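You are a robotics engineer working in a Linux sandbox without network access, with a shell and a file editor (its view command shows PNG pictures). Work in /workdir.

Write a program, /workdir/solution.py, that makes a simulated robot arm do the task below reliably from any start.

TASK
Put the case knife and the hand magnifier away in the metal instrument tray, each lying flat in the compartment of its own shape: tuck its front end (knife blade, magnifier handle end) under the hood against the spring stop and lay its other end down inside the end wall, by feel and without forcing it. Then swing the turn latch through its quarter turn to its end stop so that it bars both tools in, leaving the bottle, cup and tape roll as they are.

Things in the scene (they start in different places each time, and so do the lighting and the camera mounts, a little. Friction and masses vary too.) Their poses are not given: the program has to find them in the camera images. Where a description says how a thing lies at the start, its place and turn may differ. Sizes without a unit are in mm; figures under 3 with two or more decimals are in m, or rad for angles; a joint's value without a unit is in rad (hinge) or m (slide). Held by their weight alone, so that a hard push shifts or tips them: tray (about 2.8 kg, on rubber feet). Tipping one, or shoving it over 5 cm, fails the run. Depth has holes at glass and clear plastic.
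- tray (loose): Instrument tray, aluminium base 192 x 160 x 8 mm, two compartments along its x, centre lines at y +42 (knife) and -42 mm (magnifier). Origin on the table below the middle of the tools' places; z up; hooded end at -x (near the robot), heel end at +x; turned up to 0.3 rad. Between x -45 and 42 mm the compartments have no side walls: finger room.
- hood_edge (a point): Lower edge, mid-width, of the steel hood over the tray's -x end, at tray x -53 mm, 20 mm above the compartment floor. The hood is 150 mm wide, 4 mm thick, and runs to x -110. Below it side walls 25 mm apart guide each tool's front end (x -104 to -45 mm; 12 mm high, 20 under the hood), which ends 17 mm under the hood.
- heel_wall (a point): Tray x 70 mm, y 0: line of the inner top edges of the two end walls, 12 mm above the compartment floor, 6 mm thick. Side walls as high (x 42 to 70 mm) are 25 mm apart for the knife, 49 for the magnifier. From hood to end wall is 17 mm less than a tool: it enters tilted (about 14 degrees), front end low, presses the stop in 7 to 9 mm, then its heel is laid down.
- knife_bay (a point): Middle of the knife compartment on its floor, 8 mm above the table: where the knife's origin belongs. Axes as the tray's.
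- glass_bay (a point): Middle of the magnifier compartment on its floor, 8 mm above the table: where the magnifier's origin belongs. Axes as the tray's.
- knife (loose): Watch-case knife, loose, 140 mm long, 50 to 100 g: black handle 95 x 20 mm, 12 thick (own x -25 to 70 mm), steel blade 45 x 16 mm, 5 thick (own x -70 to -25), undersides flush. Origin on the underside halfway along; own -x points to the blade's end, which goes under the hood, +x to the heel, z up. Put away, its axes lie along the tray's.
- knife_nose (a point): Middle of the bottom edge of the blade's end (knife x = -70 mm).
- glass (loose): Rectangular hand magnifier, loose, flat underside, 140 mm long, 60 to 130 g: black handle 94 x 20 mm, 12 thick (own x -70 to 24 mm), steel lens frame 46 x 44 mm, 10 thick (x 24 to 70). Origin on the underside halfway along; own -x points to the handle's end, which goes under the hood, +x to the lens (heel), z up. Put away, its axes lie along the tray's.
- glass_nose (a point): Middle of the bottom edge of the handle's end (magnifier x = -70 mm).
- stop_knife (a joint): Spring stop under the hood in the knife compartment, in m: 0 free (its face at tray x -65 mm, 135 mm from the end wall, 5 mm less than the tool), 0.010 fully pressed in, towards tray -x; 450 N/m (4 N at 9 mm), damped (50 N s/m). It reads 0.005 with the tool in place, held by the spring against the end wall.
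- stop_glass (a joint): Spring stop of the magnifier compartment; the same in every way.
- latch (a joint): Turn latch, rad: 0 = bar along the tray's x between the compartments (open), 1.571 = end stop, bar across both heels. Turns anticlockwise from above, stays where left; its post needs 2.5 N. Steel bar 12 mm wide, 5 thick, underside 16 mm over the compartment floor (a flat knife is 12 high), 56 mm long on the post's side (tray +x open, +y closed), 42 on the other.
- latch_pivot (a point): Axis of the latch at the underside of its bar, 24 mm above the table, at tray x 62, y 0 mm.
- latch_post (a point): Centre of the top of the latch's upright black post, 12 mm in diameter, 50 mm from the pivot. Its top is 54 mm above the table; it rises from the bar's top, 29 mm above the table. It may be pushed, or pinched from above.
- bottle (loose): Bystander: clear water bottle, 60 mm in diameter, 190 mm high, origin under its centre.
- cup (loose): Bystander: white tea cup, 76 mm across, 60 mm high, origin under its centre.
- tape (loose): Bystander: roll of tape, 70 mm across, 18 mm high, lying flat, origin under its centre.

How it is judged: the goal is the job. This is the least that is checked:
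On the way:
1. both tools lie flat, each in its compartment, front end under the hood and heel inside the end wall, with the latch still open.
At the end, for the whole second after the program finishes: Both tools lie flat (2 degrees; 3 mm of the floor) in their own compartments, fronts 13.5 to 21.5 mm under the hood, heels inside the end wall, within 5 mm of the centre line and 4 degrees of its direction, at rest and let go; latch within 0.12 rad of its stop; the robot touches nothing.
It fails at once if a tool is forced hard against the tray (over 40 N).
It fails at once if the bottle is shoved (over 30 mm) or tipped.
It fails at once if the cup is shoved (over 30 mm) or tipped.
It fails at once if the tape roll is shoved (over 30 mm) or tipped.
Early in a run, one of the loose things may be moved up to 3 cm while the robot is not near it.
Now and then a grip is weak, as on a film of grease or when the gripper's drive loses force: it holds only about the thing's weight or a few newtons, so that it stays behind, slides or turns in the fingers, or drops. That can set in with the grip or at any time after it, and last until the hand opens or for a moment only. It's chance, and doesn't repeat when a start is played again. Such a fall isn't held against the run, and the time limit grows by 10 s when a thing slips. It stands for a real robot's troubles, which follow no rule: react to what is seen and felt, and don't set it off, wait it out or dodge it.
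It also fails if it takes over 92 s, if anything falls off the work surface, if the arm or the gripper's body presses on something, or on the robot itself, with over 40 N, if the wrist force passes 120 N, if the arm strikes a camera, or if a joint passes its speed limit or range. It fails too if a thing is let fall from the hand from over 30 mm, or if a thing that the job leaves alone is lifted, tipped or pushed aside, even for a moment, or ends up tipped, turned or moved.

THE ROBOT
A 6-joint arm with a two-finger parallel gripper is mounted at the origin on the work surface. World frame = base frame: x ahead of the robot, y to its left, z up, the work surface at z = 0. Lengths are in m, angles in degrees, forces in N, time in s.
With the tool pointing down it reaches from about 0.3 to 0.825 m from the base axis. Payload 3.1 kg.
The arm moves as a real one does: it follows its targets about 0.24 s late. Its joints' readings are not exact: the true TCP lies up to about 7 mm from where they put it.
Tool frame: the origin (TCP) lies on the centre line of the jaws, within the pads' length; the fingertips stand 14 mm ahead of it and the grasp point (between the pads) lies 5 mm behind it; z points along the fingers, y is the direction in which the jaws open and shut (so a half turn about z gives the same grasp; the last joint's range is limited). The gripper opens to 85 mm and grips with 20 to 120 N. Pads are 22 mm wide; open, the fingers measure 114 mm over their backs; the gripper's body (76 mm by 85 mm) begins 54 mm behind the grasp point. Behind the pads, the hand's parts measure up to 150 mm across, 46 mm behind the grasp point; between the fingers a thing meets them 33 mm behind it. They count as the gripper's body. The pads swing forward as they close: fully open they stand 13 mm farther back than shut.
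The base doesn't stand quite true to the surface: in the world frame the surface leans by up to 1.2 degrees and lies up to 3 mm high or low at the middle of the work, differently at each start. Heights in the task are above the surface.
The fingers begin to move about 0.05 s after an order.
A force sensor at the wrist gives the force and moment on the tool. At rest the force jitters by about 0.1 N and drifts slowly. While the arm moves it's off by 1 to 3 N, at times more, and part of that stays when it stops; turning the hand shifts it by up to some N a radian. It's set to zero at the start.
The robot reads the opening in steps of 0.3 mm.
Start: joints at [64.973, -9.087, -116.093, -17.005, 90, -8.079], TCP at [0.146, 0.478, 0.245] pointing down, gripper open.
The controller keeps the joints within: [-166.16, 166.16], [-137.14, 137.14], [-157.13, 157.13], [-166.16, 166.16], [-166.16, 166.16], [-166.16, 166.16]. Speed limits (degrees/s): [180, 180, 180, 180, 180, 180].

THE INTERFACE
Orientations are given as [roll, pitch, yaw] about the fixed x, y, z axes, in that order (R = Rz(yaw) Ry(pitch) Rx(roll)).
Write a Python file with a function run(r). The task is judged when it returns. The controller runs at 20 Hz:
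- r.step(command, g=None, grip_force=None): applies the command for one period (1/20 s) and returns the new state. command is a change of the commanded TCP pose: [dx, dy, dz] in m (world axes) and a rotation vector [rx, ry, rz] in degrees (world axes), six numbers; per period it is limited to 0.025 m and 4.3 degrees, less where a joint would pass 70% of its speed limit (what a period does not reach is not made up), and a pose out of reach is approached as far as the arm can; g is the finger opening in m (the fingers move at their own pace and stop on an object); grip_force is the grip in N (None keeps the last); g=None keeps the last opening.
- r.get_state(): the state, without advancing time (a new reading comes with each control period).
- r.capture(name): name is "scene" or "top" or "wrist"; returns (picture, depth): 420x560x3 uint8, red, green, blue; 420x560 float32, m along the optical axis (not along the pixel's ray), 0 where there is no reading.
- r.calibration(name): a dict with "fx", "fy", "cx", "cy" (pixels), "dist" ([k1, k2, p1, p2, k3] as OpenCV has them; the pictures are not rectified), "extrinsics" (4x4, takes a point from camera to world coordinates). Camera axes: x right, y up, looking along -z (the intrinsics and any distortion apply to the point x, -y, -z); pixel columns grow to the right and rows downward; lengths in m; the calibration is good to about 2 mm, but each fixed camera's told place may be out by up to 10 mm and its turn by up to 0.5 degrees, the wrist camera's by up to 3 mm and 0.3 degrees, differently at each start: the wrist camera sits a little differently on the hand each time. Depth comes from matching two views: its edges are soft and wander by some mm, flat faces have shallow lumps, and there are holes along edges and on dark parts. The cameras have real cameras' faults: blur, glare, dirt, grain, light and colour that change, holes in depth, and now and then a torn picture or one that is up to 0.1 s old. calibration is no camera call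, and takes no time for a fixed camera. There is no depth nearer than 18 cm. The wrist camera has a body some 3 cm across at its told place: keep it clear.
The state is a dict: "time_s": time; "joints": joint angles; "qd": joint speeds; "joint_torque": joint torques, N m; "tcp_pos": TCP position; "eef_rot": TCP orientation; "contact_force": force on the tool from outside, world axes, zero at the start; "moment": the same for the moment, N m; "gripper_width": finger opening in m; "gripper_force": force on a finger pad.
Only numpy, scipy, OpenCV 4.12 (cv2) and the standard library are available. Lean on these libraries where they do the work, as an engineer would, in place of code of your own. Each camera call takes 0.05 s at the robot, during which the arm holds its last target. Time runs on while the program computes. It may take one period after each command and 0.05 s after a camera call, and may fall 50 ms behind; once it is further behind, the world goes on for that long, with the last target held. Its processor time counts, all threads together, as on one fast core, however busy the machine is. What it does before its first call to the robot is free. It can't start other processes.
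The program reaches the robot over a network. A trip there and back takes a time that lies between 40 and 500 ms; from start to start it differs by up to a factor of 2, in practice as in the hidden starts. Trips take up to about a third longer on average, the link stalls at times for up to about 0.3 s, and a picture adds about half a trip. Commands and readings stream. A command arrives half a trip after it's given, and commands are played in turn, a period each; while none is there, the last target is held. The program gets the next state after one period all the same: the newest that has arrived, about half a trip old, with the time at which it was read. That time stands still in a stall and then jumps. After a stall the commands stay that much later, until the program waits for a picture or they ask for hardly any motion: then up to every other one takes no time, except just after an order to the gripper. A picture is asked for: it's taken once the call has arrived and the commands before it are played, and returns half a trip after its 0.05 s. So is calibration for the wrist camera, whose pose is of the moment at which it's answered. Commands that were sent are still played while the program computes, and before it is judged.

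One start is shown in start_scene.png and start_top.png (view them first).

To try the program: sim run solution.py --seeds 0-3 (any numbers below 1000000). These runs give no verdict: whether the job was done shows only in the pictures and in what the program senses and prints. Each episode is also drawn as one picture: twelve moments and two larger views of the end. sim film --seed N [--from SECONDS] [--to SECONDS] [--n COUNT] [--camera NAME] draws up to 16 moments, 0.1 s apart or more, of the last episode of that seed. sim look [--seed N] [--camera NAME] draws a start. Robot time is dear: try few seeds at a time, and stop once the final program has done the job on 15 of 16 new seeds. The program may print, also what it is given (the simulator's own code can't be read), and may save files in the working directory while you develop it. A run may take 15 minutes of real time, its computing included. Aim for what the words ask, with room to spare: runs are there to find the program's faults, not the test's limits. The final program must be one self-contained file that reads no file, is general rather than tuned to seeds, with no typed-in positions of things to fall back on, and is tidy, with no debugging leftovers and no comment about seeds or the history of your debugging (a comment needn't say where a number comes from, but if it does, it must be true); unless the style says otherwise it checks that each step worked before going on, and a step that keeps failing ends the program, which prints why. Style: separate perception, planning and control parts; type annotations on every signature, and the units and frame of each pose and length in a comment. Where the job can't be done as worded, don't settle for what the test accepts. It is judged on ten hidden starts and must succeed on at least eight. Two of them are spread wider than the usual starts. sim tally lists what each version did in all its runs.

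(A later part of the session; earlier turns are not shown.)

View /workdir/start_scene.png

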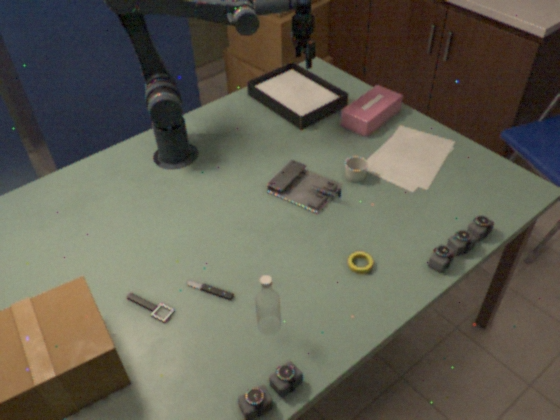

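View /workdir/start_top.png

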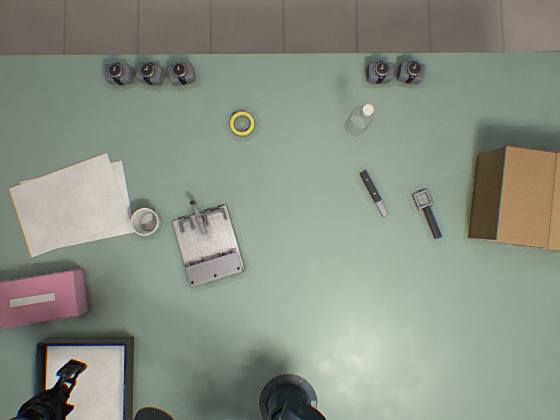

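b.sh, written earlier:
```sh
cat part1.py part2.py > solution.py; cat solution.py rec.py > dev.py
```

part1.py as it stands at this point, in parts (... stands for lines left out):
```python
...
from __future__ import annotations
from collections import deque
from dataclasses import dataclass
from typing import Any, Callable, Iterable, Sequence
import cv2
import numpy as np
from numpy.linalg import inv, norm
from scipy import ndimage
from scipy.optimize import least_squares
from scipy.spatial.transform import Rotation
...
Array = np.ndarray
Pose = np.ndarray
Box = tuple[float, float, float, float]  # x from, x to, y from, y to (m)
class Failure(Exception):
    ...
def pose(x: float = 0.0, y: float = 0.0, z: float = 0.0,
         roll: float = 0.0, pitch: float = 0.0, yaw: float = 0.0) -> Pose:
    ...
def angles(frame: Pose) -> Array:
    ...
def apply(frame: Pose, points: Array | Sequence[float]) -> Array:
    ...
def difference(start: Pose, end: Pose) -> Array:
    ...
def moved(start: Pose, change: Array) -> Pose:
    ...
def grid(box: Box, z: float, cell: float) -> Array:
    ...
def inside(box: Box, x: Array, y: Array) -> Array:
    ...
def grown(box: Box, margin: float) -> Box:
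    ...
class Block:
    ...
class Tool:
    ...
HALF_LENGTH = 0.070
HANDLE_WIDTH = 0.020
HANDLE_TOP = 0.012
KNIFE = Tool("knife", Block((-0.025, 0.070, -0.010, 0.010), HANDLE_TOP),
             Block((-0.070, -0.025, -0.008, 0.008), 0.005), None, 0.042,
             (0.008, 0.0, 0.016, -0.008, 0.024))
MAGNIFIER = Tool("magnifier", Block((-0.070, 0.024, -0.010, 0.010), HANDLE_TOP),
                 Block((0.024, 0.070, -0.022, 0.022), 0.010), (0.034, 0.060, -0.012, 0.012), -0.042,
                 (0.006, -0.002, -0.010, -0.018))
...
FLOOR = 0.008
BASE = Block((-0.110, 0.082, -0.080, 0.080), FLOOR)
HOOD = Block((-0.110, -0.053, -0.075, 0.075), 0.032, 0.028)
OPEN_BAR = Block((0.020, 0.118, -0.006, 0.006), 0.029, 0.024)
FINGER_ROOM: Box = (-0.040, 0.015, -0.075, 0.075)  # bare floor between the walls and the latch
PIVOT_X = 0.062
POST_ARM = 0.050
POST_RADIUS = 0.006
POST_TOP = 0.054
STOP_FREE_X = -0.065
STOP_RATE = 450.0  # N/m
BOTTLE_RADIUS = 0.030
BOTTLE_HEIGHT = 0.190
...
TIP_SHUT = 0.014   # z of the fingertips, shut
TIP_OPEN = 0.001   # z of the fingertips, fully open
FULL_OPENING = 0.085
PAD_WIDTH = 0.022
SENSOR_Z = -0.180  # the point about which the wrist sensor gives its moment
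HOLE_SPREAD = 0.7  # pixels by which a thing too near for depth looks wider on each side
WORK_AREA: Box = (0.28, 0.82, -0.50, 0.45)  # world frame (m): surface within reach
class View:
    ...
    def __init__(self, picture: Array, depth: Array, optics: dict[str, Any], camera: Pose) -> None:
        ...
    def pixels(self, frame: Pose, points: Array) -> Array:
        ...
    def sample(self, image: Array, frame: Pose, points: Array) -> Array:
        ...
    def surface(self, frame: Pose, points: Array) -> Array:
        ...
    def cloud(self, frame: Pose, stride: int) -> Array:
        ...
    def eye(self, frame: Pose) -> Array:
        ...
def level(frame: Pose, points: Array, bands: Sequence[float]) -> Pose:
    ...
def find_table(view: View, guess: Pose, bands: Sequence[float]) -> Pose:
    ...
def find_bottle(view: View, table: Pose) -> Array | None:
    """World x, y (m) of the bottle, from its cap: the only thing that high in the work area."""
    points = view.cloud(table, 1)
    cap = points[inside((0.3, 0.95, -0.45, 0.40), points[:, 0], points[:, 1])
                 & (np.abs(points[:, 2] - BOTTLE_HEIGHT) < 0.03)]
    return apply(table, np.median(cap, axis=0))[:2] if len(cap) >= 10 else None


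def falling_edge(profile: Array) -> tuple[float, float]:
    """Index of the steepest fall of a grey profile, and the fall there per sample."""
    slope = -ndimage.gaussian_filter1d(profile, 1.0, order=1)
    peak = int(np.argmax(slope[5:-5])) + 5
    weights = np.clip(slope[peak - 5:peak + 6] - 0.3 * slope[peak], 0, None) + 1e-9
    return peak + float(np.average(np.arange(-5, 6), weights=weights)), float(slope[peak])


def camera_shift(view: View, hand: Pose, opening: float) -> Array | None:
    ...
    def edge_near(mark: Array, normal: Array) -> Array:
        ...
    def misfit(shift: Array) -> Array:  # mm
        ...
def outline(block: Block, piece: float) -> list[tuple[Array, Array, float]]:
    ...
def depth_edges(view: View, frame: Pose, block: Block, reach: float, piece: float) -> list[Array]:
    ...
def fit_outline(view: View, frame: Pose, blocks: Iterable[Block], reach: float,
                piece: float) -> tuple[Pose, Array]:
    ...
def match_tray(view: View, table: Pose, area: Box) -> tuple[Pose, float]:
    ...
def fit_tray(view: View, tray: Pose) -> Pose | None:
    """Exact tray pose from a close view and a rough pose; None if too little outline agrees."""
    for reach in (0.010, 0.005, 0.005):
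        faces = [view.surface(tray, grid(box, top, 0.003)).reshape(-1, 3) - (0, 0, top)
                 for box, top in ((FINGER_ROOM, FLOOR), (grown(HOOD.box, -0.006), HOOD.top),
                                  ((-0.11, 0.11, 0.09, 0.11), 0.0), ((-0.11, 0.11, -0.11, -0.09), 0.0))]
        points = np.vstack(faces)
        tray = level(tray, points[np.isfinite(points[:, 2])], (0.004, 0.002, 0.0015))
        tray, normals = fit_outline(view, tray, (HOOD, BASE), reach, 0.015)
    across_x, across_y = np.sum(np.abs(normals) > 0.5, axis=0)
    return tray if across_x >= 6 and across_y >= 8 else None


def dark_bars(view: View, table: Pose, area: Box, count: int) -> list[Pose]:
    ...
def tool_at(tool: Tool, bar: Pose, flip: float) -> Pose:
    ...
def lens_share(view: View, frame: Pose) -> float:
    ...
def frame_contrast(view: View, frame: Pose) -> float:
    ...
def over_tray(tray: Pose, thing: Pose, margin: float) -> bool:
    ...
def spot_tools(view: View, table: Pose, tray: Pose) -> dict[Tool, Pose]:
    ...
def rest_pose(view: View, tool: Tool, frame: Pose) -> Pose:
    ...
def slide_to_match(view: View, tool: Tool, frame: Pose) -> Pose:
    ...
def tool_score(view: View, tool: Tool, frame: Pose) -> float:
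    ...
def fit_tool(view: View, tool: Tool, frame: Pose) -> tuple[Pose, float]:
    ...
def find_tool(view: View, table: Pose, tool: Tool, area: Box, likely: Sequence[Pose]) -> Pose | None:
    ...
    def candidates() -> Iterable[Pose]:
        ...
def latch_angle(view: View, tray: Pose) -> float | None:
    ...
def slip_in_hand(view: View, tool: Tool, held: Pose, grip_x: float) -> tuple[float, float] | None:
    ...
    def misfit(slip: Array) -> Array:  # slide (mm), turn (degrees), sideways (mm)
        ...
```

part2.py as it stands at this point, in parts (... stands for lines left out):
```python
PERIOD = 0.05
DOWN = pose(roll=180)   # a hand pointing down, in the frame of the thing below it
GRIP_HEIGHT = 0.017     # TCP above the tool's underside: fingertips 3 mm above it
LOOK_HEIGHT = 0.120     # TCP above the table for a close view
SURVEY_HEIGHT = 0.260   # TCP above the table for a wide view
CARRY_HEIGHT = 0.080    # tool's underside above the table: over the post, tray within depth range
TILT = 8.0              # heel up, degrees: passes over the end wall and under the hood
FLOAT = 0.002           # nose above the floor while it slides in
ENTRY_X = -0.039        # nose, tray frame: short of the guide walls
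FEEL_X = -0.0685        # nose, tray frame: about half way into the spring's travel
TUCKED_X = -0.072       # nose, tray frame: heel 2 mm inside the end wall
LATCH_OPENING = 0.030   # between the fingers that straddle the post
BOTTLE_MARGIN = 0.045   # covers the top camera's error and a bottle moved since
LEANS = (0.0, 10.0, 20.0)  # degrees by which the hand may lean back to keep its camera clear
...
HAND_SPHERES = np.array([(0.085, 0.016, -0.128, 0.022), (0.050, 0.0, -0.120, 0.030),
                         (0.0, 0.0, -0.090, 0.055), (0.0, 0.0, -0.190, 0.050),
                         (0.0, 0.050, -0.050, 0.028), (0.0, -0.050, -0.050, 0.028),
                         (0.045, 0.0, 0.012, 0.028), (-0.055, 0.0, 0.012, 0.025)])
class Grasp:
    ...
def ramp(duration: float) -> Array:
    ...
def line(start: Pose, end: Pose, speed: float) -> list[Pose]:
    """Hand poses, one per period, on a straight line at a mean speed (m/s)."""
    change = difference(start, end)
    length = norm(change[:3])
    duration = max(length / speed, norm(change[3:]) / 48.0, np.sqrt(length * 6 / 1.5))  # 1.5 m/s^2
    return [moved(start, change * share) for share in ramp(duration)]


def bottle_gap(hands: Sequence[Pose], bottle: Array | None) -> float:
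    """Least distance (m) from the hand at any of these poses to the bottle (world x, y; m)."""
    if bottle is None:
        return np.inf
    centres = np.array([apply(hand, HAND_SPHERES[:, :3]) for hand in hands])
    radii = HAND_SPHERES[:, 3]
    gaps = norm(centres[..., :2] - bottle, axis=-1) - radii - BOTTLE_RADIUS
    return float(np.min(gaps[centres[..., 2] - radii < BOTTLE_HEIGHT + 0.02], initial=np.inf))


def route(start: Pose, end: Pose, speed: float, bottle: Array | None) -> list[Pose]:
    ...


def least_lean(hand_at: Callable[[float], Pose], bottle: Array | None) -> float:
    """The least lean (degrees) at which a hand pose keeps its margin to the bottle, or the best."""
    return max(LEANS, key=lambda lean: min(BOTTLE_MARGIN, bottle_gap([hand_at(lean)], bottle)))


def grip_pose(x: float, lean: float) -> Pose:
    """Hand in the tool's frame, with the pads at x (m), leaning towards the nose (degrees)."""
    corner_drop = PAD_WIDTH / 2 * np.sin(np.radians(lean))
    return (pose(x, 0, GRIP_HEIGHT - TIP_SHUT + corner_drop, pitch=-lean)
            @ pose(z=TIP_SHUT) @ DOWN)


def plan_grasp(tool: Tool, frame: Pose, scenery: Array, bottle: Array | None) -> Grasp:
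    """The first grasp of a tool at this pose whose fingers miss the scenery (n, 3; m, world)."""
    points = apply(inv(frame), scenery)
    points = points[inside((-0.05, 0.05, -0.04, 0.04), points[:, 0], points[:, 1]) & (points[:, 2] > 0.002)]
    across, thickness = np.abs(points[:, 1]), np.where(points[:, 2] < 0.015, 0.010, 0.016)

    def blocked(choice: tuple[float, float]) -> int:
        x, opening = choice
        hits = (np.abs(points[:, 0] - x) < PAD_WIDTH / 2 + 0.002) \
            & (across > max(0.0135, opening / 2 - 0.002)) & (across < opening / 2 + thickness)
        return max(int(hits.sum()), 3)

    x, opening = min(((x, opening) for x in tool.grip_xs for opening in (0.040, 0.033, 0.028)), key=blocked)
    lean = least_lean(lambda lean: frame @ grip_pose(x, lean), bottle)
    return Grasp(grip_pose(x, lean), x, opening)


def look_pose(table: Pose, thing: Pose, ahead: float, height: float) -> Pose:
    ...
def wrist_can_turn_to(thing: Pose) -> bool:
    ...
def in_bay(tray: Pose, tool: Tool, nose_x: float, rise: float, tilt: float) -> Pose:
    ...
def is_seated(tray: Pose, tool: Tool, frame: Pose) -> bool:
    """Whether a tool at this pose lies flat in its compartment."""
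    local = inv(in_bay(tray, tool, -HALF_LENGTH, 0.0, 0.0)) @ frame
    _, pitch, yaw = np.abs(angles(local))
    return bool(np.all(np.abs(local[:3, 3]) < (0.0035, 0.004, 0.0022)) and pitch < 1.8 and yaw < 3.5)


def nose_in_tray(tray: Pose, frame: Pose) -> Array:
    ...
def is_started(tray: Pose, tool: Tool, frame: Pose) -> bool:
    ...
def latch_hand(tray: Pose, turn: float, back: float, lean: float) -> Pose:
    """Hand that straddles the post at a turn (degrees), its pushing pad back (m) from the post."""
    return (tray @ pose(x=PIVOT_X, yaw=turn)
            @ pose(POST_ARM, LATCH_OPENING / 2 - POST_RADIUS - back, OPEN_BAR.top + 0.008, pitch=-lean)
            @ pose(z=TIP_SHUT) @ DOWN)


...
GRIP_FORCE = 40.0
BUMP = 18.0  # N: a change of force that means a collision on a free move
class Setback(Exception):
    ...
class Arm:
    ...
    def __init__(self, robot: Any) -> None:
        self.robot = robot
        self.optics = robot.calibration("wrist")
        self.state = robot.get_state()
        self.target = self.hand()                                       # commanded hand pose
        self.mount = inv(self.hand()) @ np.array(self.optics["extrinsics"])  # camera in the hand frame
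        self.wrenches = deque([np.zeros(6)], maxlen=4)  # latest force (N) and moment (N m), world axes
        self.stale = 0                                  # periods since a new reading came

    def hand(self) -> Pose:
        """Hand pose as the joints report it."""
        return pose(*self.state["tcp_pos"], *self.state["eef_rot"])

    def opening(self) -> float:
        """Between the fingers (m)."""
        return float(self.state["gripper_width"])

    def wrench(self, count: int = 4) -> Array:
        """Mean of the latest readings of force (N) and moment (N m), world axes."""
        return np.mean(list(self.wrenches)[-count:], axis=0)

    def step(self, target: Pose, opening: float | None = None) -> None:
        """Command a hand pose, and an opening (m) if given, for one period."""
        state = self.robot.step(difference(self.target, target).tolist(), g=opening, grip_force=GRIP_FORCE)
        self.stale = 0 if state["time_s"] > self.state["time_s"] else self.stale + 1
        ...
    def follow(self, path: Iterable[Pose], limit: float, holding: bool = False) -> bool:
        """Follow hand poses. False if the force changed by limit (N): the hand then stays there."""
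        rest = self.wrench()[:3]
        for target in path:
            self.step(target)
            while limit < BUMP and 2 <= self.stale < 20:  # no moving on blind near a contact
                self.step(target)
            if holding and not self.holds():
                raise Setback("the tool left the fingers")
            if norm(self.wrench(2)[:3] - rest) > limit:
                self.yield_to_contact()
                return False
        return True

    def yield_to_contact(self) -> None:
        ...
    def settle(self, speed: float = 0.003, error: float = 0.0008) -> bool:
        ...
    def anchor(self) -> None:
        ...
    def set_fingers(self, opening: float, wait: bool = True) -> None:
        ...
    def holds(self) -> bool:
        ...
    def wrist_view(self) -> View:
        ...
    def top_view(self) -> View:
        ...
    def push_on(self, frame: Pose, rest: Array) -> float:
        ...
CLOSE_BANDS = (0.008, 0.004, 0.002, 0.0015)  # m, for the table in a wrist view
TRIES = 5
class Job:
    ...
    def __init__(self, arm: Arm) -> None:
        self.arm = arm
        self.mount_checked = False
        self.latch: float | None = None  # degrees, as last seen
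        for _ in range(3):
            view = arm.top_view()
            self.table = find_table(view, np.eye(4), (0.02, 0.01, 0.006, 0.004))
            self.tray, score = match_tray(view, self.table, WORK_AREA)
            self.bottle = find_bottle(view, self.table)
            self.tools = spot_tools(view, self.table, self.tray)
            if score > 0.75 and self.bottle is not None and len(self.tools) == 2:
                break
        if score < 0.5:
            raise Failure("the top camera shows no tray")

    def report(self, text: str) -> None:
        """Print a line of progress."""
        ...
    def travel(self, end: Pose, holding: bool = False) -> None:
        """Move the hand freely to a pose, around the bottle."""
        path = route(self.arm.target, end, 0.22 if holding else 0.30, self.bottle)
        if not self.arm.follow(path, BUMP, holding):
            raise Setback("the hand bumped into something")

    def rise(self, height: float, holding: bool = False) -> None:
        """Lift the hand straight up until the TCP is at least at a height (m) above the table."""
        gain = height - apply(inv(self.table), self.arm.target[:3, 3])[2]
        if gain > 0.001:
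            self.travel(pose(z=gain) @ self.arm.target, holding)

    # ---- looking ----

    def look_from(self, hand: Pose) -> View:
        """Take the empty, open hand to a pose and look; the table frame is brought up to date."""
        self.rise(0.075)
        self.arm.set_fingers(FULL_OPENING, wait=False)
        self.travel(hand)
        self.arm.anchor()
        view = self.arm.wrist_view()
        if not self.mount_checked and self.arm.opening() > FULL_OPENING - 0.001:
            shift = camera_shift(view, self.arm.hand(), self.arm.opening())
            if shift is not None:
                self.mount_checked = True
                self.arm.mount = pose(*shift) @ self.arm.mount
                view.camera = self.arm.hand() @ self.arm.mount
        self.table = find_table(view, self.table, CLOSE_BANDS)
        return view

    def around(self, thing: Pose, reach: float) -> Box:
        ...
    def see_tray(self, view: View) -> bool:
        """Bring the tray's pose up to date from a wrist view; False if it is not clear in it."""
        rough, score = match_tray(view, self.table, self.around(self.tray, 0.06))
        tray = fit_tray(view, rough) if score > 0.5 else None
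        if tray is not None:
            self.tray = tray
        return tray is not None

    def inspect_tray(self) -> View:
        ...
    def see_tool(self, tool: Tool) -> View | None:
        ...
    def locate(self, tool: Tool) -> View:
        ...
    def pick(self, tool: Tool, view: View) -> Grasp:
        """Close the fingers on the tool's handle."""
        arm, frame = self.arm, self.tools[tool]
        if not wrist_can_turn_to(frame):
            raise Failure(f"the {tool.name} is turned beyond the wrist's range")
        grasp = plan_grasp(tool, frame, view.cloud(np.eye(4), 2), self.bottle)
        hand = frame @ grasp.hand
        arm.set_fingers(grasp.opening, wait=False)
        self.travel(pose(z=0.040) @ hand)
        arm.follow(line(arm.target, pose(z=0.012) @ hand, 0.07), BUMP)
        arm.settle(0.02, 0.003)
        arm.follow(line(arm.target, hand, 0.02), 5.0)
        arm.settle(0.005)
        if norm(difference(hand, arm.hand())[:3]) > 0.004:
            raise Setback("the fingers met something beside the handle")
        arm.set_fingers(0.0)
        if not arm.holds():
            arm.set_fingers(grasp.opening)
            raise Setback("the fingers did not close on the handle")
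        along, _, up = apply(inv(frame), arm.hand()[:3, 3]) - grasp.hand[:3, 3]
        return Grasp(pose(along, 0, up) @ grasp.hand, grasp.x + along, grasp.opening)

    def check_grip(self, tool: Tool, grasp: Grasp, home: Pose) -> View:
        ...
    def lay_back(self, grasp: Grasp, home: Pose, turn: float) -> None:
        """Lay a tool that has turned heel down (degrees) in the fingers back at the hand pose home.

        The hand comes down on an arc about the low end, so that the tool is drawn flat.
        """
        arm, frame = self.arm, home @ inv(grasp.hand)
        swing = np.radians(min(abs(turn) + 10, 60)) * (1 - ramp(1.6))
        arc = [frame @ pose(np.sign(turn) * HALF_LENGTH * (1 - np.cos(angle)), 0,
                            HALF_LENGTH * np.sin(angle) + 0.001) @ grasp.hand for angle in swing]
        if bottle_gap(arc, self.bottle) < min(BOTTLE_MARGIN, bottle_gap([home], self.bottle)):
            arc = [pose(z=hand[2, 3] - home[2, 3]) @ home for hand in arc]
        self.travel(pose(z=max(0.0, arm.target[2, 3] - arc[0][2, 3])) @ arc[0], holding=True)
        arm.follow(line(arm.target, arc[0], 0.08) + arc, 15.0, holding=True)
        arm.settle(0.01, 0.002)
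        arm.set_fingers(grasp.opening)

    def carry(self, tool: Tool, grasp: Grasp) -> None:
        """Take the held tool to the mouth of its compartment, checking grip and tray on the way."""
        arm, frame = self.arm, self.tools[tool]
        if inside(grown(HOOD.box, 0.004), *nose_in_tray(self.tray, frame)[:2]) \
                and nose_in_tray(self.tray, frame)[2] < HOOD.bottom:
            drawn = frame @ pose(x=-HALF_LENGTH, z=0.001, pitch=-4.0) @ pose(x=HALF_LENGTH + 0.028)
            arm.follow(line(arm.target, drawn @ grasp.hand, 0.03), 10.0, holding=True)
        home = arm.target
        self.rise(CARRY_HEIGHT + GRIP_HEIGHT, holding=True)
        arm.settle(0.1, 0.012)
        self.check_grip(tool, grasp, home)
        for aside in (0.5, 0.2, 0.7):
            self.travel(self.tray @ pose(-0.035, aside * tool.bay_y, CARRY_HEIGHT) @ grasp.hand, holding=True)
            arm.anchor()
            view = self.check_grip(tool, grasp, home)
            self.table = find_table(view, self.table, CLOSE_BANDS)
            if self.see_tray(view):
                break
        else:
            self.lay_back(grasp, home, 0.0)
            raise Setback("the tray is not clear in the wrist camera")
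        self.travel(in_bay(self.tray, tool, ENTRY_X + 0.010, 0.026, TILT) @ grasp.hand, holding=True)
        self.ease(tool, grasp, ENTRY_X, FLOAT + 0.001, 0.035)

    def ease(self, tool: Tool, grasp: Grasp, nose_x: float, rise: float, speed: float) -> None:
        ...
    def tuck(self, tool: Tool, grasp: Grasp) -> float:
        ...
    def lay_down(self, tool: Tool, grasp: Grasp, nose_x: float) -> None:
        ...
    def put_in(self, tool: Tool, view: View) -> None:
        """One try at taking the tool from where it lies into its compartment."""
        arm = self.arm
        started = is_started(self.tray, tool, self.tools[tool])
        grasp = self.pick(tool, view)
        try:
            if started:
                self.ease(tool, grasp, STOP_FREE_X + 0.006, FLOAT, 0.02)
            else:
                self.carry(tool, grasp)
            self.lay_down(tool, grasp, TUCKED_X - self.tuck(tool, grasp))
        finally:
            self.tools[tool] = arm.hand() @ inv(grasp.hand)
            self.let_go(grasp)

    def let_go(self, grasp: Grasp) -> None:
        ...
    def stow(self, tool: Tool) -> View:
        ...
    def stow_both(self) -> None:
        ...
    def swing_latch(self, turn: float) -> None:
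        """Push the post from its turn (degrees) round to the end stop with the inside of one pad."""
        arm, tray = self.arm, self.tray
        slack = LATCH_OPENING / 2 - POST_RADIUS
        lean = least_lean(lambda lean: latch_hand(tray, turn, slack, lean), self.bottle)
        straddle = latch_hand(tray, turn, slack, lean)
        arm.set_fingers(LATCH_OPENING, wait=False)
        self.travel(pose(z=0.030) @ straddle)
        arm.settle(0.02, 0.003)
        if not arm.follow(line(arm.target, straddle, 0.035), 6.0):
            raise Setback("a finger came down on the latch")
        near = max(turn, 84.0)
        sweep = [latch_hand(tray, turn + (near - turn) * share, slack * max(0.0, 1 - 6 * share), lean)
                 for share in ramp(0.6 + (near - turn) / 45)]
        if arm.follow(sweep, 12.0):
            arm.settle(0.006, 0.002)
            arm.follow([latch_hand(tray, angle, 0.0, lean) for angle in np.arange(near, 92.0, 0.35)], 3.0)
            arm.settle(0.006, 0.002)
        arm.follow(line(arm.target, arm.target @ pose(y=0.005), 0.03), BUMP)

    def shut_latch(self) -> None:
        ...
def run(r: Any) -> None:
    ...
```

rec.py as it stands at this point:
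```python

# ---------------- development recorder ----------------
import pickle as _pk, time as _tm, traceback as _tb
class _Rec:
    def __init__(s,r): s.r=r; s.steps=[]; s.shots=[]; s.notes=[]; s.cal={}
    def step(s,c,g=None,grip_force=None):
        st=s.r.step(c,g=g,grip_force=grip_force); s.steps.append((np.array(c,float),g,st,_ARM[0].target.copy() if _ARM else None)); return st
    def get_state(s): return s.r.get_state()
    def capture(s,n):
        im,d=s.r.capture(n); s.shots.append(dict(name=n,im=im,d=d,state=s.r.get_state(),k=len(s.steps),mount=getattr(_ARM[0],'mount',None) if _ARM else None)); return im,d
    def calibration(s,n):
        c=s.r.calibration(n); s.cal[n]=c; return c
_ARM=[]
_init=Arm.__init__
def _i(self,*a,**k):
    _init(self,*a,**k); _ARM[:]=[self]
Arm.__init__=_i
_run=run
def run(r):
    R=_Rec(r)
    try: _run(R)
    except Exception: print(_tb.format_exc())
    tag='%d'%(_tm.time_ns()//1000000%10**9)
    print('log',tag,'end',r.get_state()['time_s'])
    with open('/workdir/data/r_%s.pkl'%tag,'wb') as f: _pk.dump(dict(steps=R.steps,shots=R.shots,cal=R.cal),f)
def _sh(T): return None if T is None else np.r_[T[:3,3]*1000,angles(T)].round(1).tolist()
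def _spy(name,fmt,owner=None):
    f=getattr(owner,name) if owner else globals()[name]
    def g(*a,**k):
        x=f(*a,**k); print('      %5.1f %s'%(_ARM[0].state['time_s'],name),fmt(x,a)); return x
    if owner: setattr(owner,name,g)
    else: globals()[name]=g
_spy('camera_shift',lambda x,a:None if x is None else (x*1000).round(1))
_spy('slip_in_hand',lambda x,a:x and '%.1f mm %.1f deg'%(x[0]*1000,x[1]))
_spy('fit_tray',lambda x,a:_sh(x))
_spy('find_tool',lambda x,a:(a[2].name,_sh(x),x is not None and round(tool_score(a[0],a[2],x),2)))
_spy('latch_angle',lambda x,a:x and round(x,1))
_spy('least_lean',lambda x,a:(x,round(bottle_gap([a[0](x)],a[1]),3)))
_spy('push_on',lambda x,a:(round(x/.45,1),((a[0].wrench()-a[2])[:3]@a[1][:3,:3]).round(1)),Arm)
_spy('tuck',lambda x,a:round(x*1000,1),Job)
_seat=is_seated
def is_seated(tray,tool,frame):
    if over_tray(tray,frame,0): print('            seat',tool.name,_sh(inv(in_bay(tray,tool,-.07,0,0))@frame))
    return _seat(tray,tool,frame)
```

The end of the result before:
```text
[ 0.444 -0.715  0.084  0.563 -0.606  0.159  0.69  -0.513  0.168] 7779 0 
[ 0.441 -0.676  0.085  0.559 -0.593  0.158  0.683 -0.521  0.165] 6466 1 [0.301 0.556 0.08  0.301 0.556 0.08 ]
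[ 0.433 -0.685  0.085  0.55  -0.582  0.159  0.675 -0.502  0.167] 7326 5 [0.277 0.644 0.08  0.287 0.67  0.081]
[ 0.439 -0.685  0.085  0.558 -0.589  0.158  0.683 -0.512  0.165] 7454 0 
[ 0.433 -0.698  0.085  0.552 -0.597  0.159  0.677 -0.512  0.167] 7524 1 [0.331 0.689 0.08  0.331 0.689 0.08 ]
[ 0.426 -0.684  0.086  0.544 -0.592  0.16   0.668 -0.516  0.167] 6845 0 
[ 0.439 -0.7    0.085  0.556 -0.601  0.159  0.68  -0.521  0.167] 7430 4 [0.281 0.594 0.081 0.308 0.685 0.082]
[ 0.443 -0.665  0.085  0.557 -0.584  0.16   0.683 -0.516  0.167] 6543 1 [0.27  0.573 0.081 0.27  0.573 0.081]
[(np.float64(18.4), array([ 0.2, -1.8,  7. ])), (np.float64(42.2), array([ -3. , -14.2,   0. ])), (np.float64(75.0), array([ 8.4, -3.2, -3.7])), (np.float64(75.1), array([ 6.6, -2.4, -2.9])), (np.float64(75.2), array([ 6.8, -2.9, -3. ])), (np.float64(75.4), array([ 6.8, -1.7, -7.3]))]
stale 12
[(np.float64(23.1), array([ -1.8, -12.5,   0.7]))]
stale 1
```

```bash
cd /workdir; python3 - <<'E'
s=open('part1.py').read()
def rep(a,b,n=1):
    global s
    assert s.count(a)>=1,a
    s=s.replace(a,b)
rep("across_x >= 6 and across_y >= 8","across_x >= 2 and across_y >= 8")
rep('''def falling_edge(''','''def find_clutter(view: View, table: Pose) -> Array:
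    """Tall things in and around the work area as world x, y, top (n, 3; m), one per 2 cm cell."""
    points = view.cloud(table, 2)
    points = points[inside((WORK_AREA[0], 0.95, -0.65, 0.55), points[:, 0], points[:, 1])
                    & (points[:, 2] > 0.09) & (points[:, 2] < 0.3)]
    cells, index, counts = np.unique(np.round(points[:, :2] / 0.02), axis=0,
                                     return_inverse=True, return_counts=True)
    tops = np.zeros(len(cells))
    np.maximum.at(tops, index.ravel(), points[:, 2])
    return apply(table, np.c_[cells * 0.02, tops][counts >= 4])


def falling_edge(''')
open('part1.py','w').write(s)

s=open('part2.py').read()
a=s.index('def bottle_gap('); b=s.index('def grip_pose(')
s=s[:a]+'''def keep_out(bottle: Array | None, clutter: Array) -> Array:
    """Upright cylinders to stay out of, margins included: world x, y, top, radius (n, 4; m)."""
    columns = np.c_[clutter + (0.0, 0.0, CLUTTER_MARGIN), np.full(len(clutter), CLUTTER_MARGIN)]
    if bottle is None:
        return columns
    return np.vstack([columns, np.r_[bottle, BOTTLE_HEIGHT + CLUTTER_MARGIN, BOTTLE_RADIUS + BOTTLE_MARGIN]])


def intrusion(hands: Sequence[Pose], obstacles: Array) -> float:
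    """How far (m) the hand at any of these poses reaches into the keep-out cylinders."""
    centres = np.array([apply(hand, HAND_SPHERES[:, :3]) for hand in hands])[:, :, None]
    radii = HAND_SPHERES[:, 3:]
    sideways = radii + obstacles[:, 3] - norm(centres[..., :2] - obstacles[:, :2], axis=-1)
    from_above = radii + obstacles[:, 2] - centres[..., 2]
    return float(np.max(np.minimum(sideways, from_above), initial=0.0))


def route(start: Pose, end: Pose, speed: float, obstacles: Array) -> list[Pose]:
    """A line of hand poses, bowed towards the robot as far as needed to pass the obstacles."""
    path = line(start, end, speed)
    allowed = intrusion([start, end], obstacles) + 0.005
    duration, change = len(path) * PERIOD, difference(start, end)
    middle = start[:2, 3] + change[:2] / 2
    for bow in np.arange(0.015, 0.2, 0.015):
        if intrusion(path[::2], obstacles) <= allowed:
            return path
        aside = np.r_[-middle / norm(middle) * bow, np.zeros(4)]
        path = [moved(start, change * share + aside * np.sin(np.pi * share))
                for share in ramp(duration + 3 * bow / speed)]
    raise Failure("no way past the bottle and the clutter")


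def clearest(options: Sequence[float], hand_at: Callable[[float], Pose], obstacles: Array) -> float:
    """The first option whose hand pose is clear of the obstacles, or else the one most nearly so."""
    return min(options, key=lambda option: intrusion([hand_at(option)], obstacles))


'''+s[b:]
rep("LEANS = ","CLUTTER_MARGIN = 0.020  # covers the top camera's error\nLEANS = ")
rep("scenery: Array, bottle: Array | None)","scenery: Array, obstacles: Array)")
rep("least_lean(lambda lean: frame @ grip_pose(x, lean), bottle)","clearest(LEANS, lambda lean: frame @ grip_pose(x, lean), obstacles)")
rep("least_lean(lambda lean: latch_hand(tray, turn, slack, lean), self.bottle)","clearest(LEANS, lambda lean: latch_hand(tray, turn, slack, lean), self.obstacles)")
rep("if bottle_gap(arc, self.bottle) < min(BOTTLE_MARGIN, bottle_gap([home], self.bottle)):","if intrusion(arc, self.obstacles) > intrusion([home], self.obstacles) + 0.005:")
rep("""            self.bottle = find_bottle(view, self.table)
""","""            bottle = find_bottle(view, self.table)
            self.obstacles = keep_out(bottle, find_clutter(view, self.table))
""")
rep("self.bottle is not None","bottle is not None")
rep("self.bottle)","self.obstacles)")
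rep("around the bottle.","around the obstacles.")
rep("OPEN_BAR.top + 0.008","OPEN_BAR.top + 0.010")
rep("np.arange(near, 92.0, 0.35)], 3.0)","np.arange(near, 92.0, 0.35)], 5.5)")
rep("near = max(turn, 84.0)","near = max(turn, 85.0)")
rep("maxlen=4","maxlen=5")
rep('''count: int = 4) -> Array:
        """Mean of the latest readings of force (N) and moment (N m), world axes."""
        return np.mean(''','''count: int = 5) -> Array:
        """Median of the latest readings of force (N) and moment (N m), world axes."""
        return np.median(''')
rep("self.wrench(2)","self.wrench(3)")
# mount
rep("""        self.mount = inv(self.hand()) @ np.array(self.optics["extrinsics"])  # camera in the hand frame
""","""        self.mount = inv(self.hand()) @ np.array(self.optics["extrinsics"])  # camera in the hand frame
""")
rep("""        self.mount_checked = False
        self.latch: float | None = None  # degrees, as last seen
""","""        self.told_mount = arm.mount      # wrist camera in the hand frame, as calibrated
        self.shifts: list[Array] = []    # its measured shifts from there (m, hand frame)
        self.latch: float | None = None  # degrees, as last seen
        self.correct_mount(arm.wrist_view())
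""")
a=s.index('        if not self.mount_checked'); b=s.index('        self.table = find_table(view, self.table, CLOSE_BANDS)\n        return view')
s=s[:a]+"        self.correct_mount(view)\n"+s[b:]
rep('''    def look_from(self, hand: Pose) -> View:
        """Take the empty, open hand to a pose and look; the table frame is brought up to date."""
        self.rise(0.075)
''','''    def correct_mount(self, view: View) -> None:
        """Correct the wrist camera's place on the hand, and the view's pose, from the open fingers."""
        arm, hand = self.arm, self.arm.hand()
        view.camera = hand @ self.told_mount
        shift = camera_shift(view, hand, arm.opening()) if arm.opening() > FULL_OPENING - 0.001 else None
        if shift is not None:
            self.shifts.append(shift)
            arm.mount = pose(*np.median(self.shifts, axis=0)) @ self.told_mount
        view.camera = hand @ arm.mount

    def look_from(self, hand: Pose) -> View:
        """Take the empty, open hand to about a pose and look; the table frame is brought up to date."""
        aside = clearest((0.0, 0.03, -0.03, 0.06, -0.06), lambda y: pose(y=y) @ hand, self.obstacles)
        hand = pose(y=aside) @ hand
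        self.rise(0.075)
''')
rep('''        tray = fit_tray(view, rough) if score > 0.5 else None
        if tray is not None:
            self.tray = tray
''','''        if score < 0.5:
            return False
        tray = fit_tray(view, rough)
        self.tray = rough if tray is None else tray
''')
rep('''                self.ease(tool, grasp, STOP_FREE_X + 0.006, FLOAT, 0.02)
''','''                self.ease(tool, grasp, nose_in_tray(self.tray, self.tools[tool])[0], FLOAT, 0.02)
                self.ease(tool, grasp, STOP_FREE_X + 0.006, FLOAT, 0.02)
''')
rep("(0.0035, 0.004, 0.0022)","(0.0045, 0.004, 0.0022)")
open('part2.py','w').write(s)
s=open('rec.py').read()
rep("_spy('least_lean',lambda x,a:(x,round(bottle_gap([a[0](x)],a[1]),3)))\n","""_cl=clearest
def clearest(o,h,ob):
    x=_cl(o,h,ob)
    if x: print('            clearest',x,round(intrusion([h(x)],ob),3))
    return x
_fo=Arm.follow
def _f(self,path,limit,holding=False):
    x=_fo(self,path,limit,holding)
    if not x: print('      %5.1f guard'%self.state['time_s'],limit)
    return x
Arm.follow=_f
""")
rep("_spy('camera_shift',lambda x,a:None if x is None else (x*1000).round(1))\n","")
rep("    print('log',tag,","    print('shifts',[None if x is None else (x*1000).round(1).tolist() for x in _SH])\n    print('log',tag,")
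s+='''_SH=[];_cs=camera_shift
def camera_shift(*a):
    _SH.append(_cs(*a)); return _SH[-1]
'''
open('rec.py','w').write(s)
E
sh b.sh; sim run dev.py --seeds 4-7
```

```text
seed 4: ran (64.79 s, 2.25 s of it while the program computed)
  peaks (forces smoothed over 0.04 s; joint_speed as a share of its limit): {'wrist_N': 11.27, 'joint_speed': 0.51}
  printed:
            5.5 find_tool ('knife', [557.9, -379.6, -1.4, -0.1, 1.2, -4.6], 0.93)
      5.5 s  taking the knife
            9.3 slip_in_hand 0.3 mm 1.0 deg
           12.6 slip_in_hand 0.3 mm -0.9 deg
           12.6 fit_tray [493.5, 144.6, -1.6, -0.6, 1.1, -13.7]
           17.2 push_on (4.6, array([ 1.9, -0.5, -0.2]))
           18.0 push_on (7.4, array([ 3.3, -0.2, -0.5]))
           18.0 tuck -0.5
           22.1 fit_tray [493.3, 144.5, -2.0, -0.6, 1.3, -14.0]
           22.1 latch_angle 4.2
           22.1 find_tool ('knife', [510.0, 183.9, 5.8, -0.6, 1.2, -14.1], 0.81)
                seat knife [6.5, 0.1, 0.4, -0.1, -0.0, -0.1]
     22.1 s  taking the knife
           28.9 push_on (9.9, array([ 4.7, -0.8, -1.3]))
           29.7 push_on (11.9, array([ 5.3, -0.9, -1.4]))
           30.8 push_on (4.5, array([2.1, 0.5, 0.2]))
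           32.1 push_on (7.8, array([ 3.6, -0.9, -0.8]))
           32.1 tuck -5.0
           32.6 guard 4.0
           34.9 fit_tray [493.4, 144.7, -2.0, -0.5, 1.2, -13.8]
           34.9 latch_angle 4.1
           34.9 find_tool ('knife', [505.4, 187.5, 6.5, -0.6, 0.8, -12.4], 0.89)
                seat knife [1.2, 2.3, 1.0, -0.1, -0.5, 1.4]
     34.9 s  the knife is seated
           37.2 find_tool ('magnifier', [525.7, -157.6, -1.7, -0.0, 1.3, 2.6], 0.94)
     37.2 s  taking the magnifier
                clearest 10.0 0.0
           41.6 slip_in_hand 1.0 mm -2.5 deg
           44.0 slip_in_hand 1.1 mm -1.7 deg
           44.0 fit_tray [493.0, 144.8, -2.2, -0.6, 1.1, -13.8]
           48.4 push_on (6.0, array([3. , 0.4, 0.1]))
           49.5 push_on (9.0, array([4.4, 0.7, 0.5]))
           49.5 tuck -0.3
           50.2 guard 4.0
           52.9 fit_tray [493.4, 144.5, -2.0, -0.5, 1.3, -13.8]
           52.9 latch_angle 4.3
           52.9 find_tool ('magnifier', [484.0, 102.4, 6.6, -1.1, 1.5, -14.1], 0.91)
                seat magnifier [0.7, -1.2, 0.2, -0.5, 0.2, -0.2]
     52.9 s  the magnifier is seated
                seat knife [2.0, 2.3, 1.0, -0.1, -0.6, 1.0]
           63.2 fit_tray [492.0, 145.0, -2.0, -0.5, 1.2, -13.3]
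           63.2 latch_angle 89.5
     63.2 s  the latch is shut
    shifts [[-0.9, -0.1, -1.9], [-1.3, -0.2, -1.3], [-1.3, -0.5, -1.1], [-1.3, -0.5, -1.2], [-1.3, -0.2, -1.3], None, None]
    log 222144637 end 63.425
seed 5: ran (76.62 s, 2.62 s of it while the program computed)
  peaks (forces smoothed over 0.04 s; joint_speed as a share of its limit): {'wrist_N': 11.93, 'joint_speed': 0.44}
  printed:
            5.4 find_tool ('knife', [430.3, -283.6, -10.5, 0.8, 0.9, -26.9], 0.94)
      5.4 s  taking the knife
            9.7 slip_in_hand 0.2 mm 2.3 deg
           13.2 slip_in_hand -0.1 mm 0.0 deg
           13.2 fit_tray [540.6, 218.9, -2.0, 0.6, 0.6, -7.1]
           17.2 push_on (4.5, array([2.3, 0.4, 0.2]))
           18.4 push_on (6.4, array([ 3. ,  0.4, -0. ]))
           18.9 push_on (7.4, array([ 3.5, -0.7,  0.1]))
           18.9 tuck -0.6
           23.0 fit_tray [540.7, 218.9, -2.3, 0.7, 0.7, -7.0]
           23.0 latch_angle 7.7
           23.0 find_tool ('knife', [551.9, 259.5, 6.1, 0.6, 0.3, -7.1], 0.74)
                seat knife [6.1, -0.2, 0.0, -0.1, -0.3, -0.1]
     23.0 s  taking the knife
           30.9 push_on (8.0, array([ 3.7, -0.7,  0.2]))
           31.1 push_on (8.0, array([ 3.7, -1. ,  0.1]))
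           31.1 tuck -4.0
           33.0 guard 4.0
           35.2 fit_tray [540.3, 218.9, -2.3, 0.7, 0.7, -7.1]
           35.2 latch_angle 7.2
           35.2 find_tool ('knife', [552.6, 259.4, 6.2, 0.7, 0.2, -7.4], 0.73)
                seat knife [7.1, -0.2, 0.1, 0.0, -0.5, -0.3]
     35.2 s  taking the knife
           42.6 push_on (8.6, array([ 3.9, -1.1, -0.2]))
           43.2 push_on (8.6, array([ 3.9, -1.2, -0.2]))
           44.0 push_on (7.5, array([ 3.4, -0.7, -1. ]))
           44.0 tuck -4.5
           45.6 guard 4.0
           47.8 fit_tray [540.2, 219.0, -2.3, 0.7, 0.7, -7.0]
           47.8 latch_angle 7.6
           47.8 find_tool ('knife', [552.4, 259.7, 6.3, 0.7, 0.5, -7.1], 0.73)
                seat knife [7.0, -0.1, 0.2, 0.0, -0.1, -0.1]
     47.8 s  taking the knife
           55.8 push_on (11.5, array([ 5.2, -1.8, -1.2]))
           57.3 push_on (4.3, array([ 2.1,  0.6, -0.2]))
           58.6 push_on (7.8, array([ 3.6, -0.6, -1.5]))
           58.6 tuck -4.7
           59.1 guard 4.0
           61.5 fit_tray [540.2, 219.2, -2.3, 0.7, 0.7, -7.1]
           61.5 latch_angle 8.0
           61.5 find_tool ('knife', [552.5, 260.9, 7.0, 0.5, -0.0, -6.3], 0.73)
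                seat knife [7.0, 1.0, 0.9, -0.2, -0.7, 0.8]
     61.5 s  taking the knife
           69.5 push_on (12.5, array([ 5.5, -1.2, -1.3]))
           71.0 push_on (3.5, array([1.6, 0.7, 0.1]))
           72.2 push_on (8.1, array([ 3.6, -0.5, -0.7]))
           72.2 tuck -4.7
           72.7 guard 4.0
           75.1 fit_tray [540.1, 219.1, -2.3, 0.7, 0.7, -7.0]
           75.1 latch_angle 7.8
           75.1 find_tool ('knife', [552.1, 261.4, 7.0, 0.5, 0.4, -6.0], 0.75)
                seat knife [6.6, 1.6, 0.9, -0.2, -0.3, 1.0]
    stopped: the knife is not seated after 5 tries
    shifts [[-2.3, -0.7, -1.6], [-2.7, -0.8, -0.9], [-3.1, -0.8, -0.9], [-3.0, -0.8, -0.9], [-3.2, -0.8, -0.8], None, None]
    log 222187309 end 75.2417
seed 6: ran (53.53 s, 1.39 s of it while the program computed)
  peaks (forces smoothed over 0.04 s; joint_speed as a share of its limit): {'wrist_N': 10.1, 'joint_speed': 0.44}
  printed:
            4.7 find_tool ('knife', [523.0, -211.8, -2.8, 0.4, 1.4, 1.7], 0.91)
      4.7 s  taking the knife
                clearest 10.0 0.0
            8.9 slip_in_hand 1.0 mm 3.2 deg
           11.6 slip_in_hand 0.5 mm 1.6 deg
           11.6 fit_tray [483.5, 177.2, -0.7, -0.0, 1.4, -4.0]
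           16.0 push_on (4.3, array([2. , 0.4, 0.2]))
           16.9 push_on (7.0, array([ 3.2,  0.7, -0.3]))
           16.9 tuck -0.5
           21.7 fit_tray [483.3, 177.4, -0.5, 0.0, 1.5, -4.0]
           21.7 latch_angle 4.7
           21.7 find_tool ('knife', [488.6, 219.8, 7.7, -0.1, 1.1, -4.0], 0.87)
                seat knife [2.1, 0.7, 0.3, -0.1, -0.4, 0.0]
     21.7 s  the knife is seated
           24.6 find_tool ('magnifier', [513.7, -328.0, -3.4, 1.1, 1.0, 34.7], 0.95)
     24.6 s  taking the magnifier
           28.6 slip_in_hand 0.2 mm -2.2 deg
           32.4 slip_in_hand 0.4 mm -3.9 deg
           32.4 fit_tray [483.0, 177.8, -0.6, 0.1, 1.4, -3.7]
           36.3 push_on (5.3, array([2.3, 0.3, 0. ]))
           37.1 push_on (8.2, array([3.5, 0.2, 0.4]))
           37.1 tuck -0.5
           41.5 fit_tray [483.1, 177.5, -0.6, 0.0, 1.5, -4.0]
           41.5 latch_angle 4.7
           41.5 find_tool ('magnifier', [481.1, 135.6, 7.5, 0.1, 1.6, -3.5], 0.91)
                seat magnifier [0.7, 0.0, 0.2, 0.0, 0.2, 0.5]
     41.5 s  the magnifier is seated
                seat knife [1.8, 0.6, 0.4, -0.1, 0.1, 0.4]
           52.0 fit_tray [481.5, 177.7, -0.7, 0.0, 1.5, -3.5]
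           52.0 latch_angle 90.1
     52.0 s  the latch is shut
    shifts [[-0.4, -1.0, 2.4], [-0.7, -1.1, 2.5], [-1.0, -1.2, 2.8], [-0.7, -1.1, 2.6], None, None]
    log 222116770 end 52.15
seed 7: ran (63.88 s, 2.32 s of it while the program computed)
  peaks (forces smoothed over 0.04 s; joint_speed as a share of its limit): {'wrist_N': 11.39, 'joint_speed': 0.59}
  printed:
            5.1 find_tool ('knife', [578.5, -398.3, -11.6, 1.0, -0.1, 9.7], 0.94)
      5.1 s  taking the knife
            9.1 slip_in_hand 0.7 mm -1.4 deg
           13.0 slip_in_hand 1.0 mm -2.8 deg
           13.0 fit_tray [458.2, 208.0, -1.7, 0.6, 0.2, -8.9]
           16.9 push_on (4.0, array([ 1.8,  0.5, -0.1]))
           18.2 push_on (7.5, array([ 3.2, -0.8,  0.2]))
           18.2 tuck -0.2
           22.7 fit_tray [457.7, 208.3, -1.8, 0.7, 0.3, -8.9]
           22.7 latch_angle 4.3
           22.7 find_tool ('knife', [471.6, 248.3, 7.0, 0.7, 0.2, -8.9], 0.78)
                seat knife [7.5, -0.2, 0.3, -0.0, -0.1, -0.0]
     22.7 s  taking the knife
           30.0 push_on (15.8, array([ 6.9, -1.1, -1.3]))
     30.2 s  knife: the spring stop was not felt to give as it should
           32.2 fit_tray [457.9, 208.3, -1.6, 0.7, 0.3, -8.9]
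           32.2 latch_angle 4.6
           32.2 find_tool ('knife', [465.9, 249.7, 7.4, 0.7, -0.1, -8.2], 0.87)
                seat knife [1.5, 0.2, 0.5, -0.1, -0.5, 0.7]
     32.2 s  the knife is seated
                clearest 0.03 0.0
           35.4 find_tool ('magnifier', [602.1, -143.9, -7.0, 0.9, 0.1, 3.2], 0.94)
     35.4 s  taking the magnifier
                clearest 20.0 0.008
           39.4 slip_in_hand 0.8 mm -1.1 deg
           42.0 slip_in_hand 1.2 mm -1.2 deg
           42.0 fit_tray [458.2, 208.0, -1.9, 0.6, 0.3, -8.9]
           46.0 push_on (5.1, array([ 2.4,  0.3, -0.1]))
           46.8 push_on (8.1, array([3.9, 1. , 0.1]))
           46.8 tuck -0.1
           51.8 fit_tray [458.0, 208.3, -1.8, 0.7, 0.3, -8.6]
           51.8 latch_angle 3.7
           51.8 find_tool ('magnifier', [452.3, 166.1, 5.9, 0.6, 0.4, -8.6], 0.92)
                seat magnifier [0.6, -0.4, 0.2, -0.2, 0.0, -0.0]
     51.8 s  the magnifier is seated
                seat knife [1.6, 0.0, 0.5, -0.0, -0.5, 0.6]
           58.4 guard 5.5
           62.2 fit_tray [457.5, 208.4, -1.8, 0.7, 0.3, -8.7]
           62.2 latch_angle 89.7
     62.2 s  the latch is shut
    shifts [[-0.4, 0.6, 1.0], [-0.5, 0.7, 1.1], [-0.5, 0.7, 1.1], [-0.5, 0.7, 1.1], [-0.5, 0.7, 1.1], [-0.6, 0.7, 1.1], [-0.5, 0.7, 1.1]]
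    log 222155348 end 62.55
seed 4 drawn, picture: /workdir/pics/film_24_4.png
seed 5 drawn, picture: /workdir/pics/film_24_5.png
seed 6 drawn, picture: /workdir/pics/film_24_6.png
seed 7 drawn, picture: /workdir/pics/film_24_7.png
4 run
```

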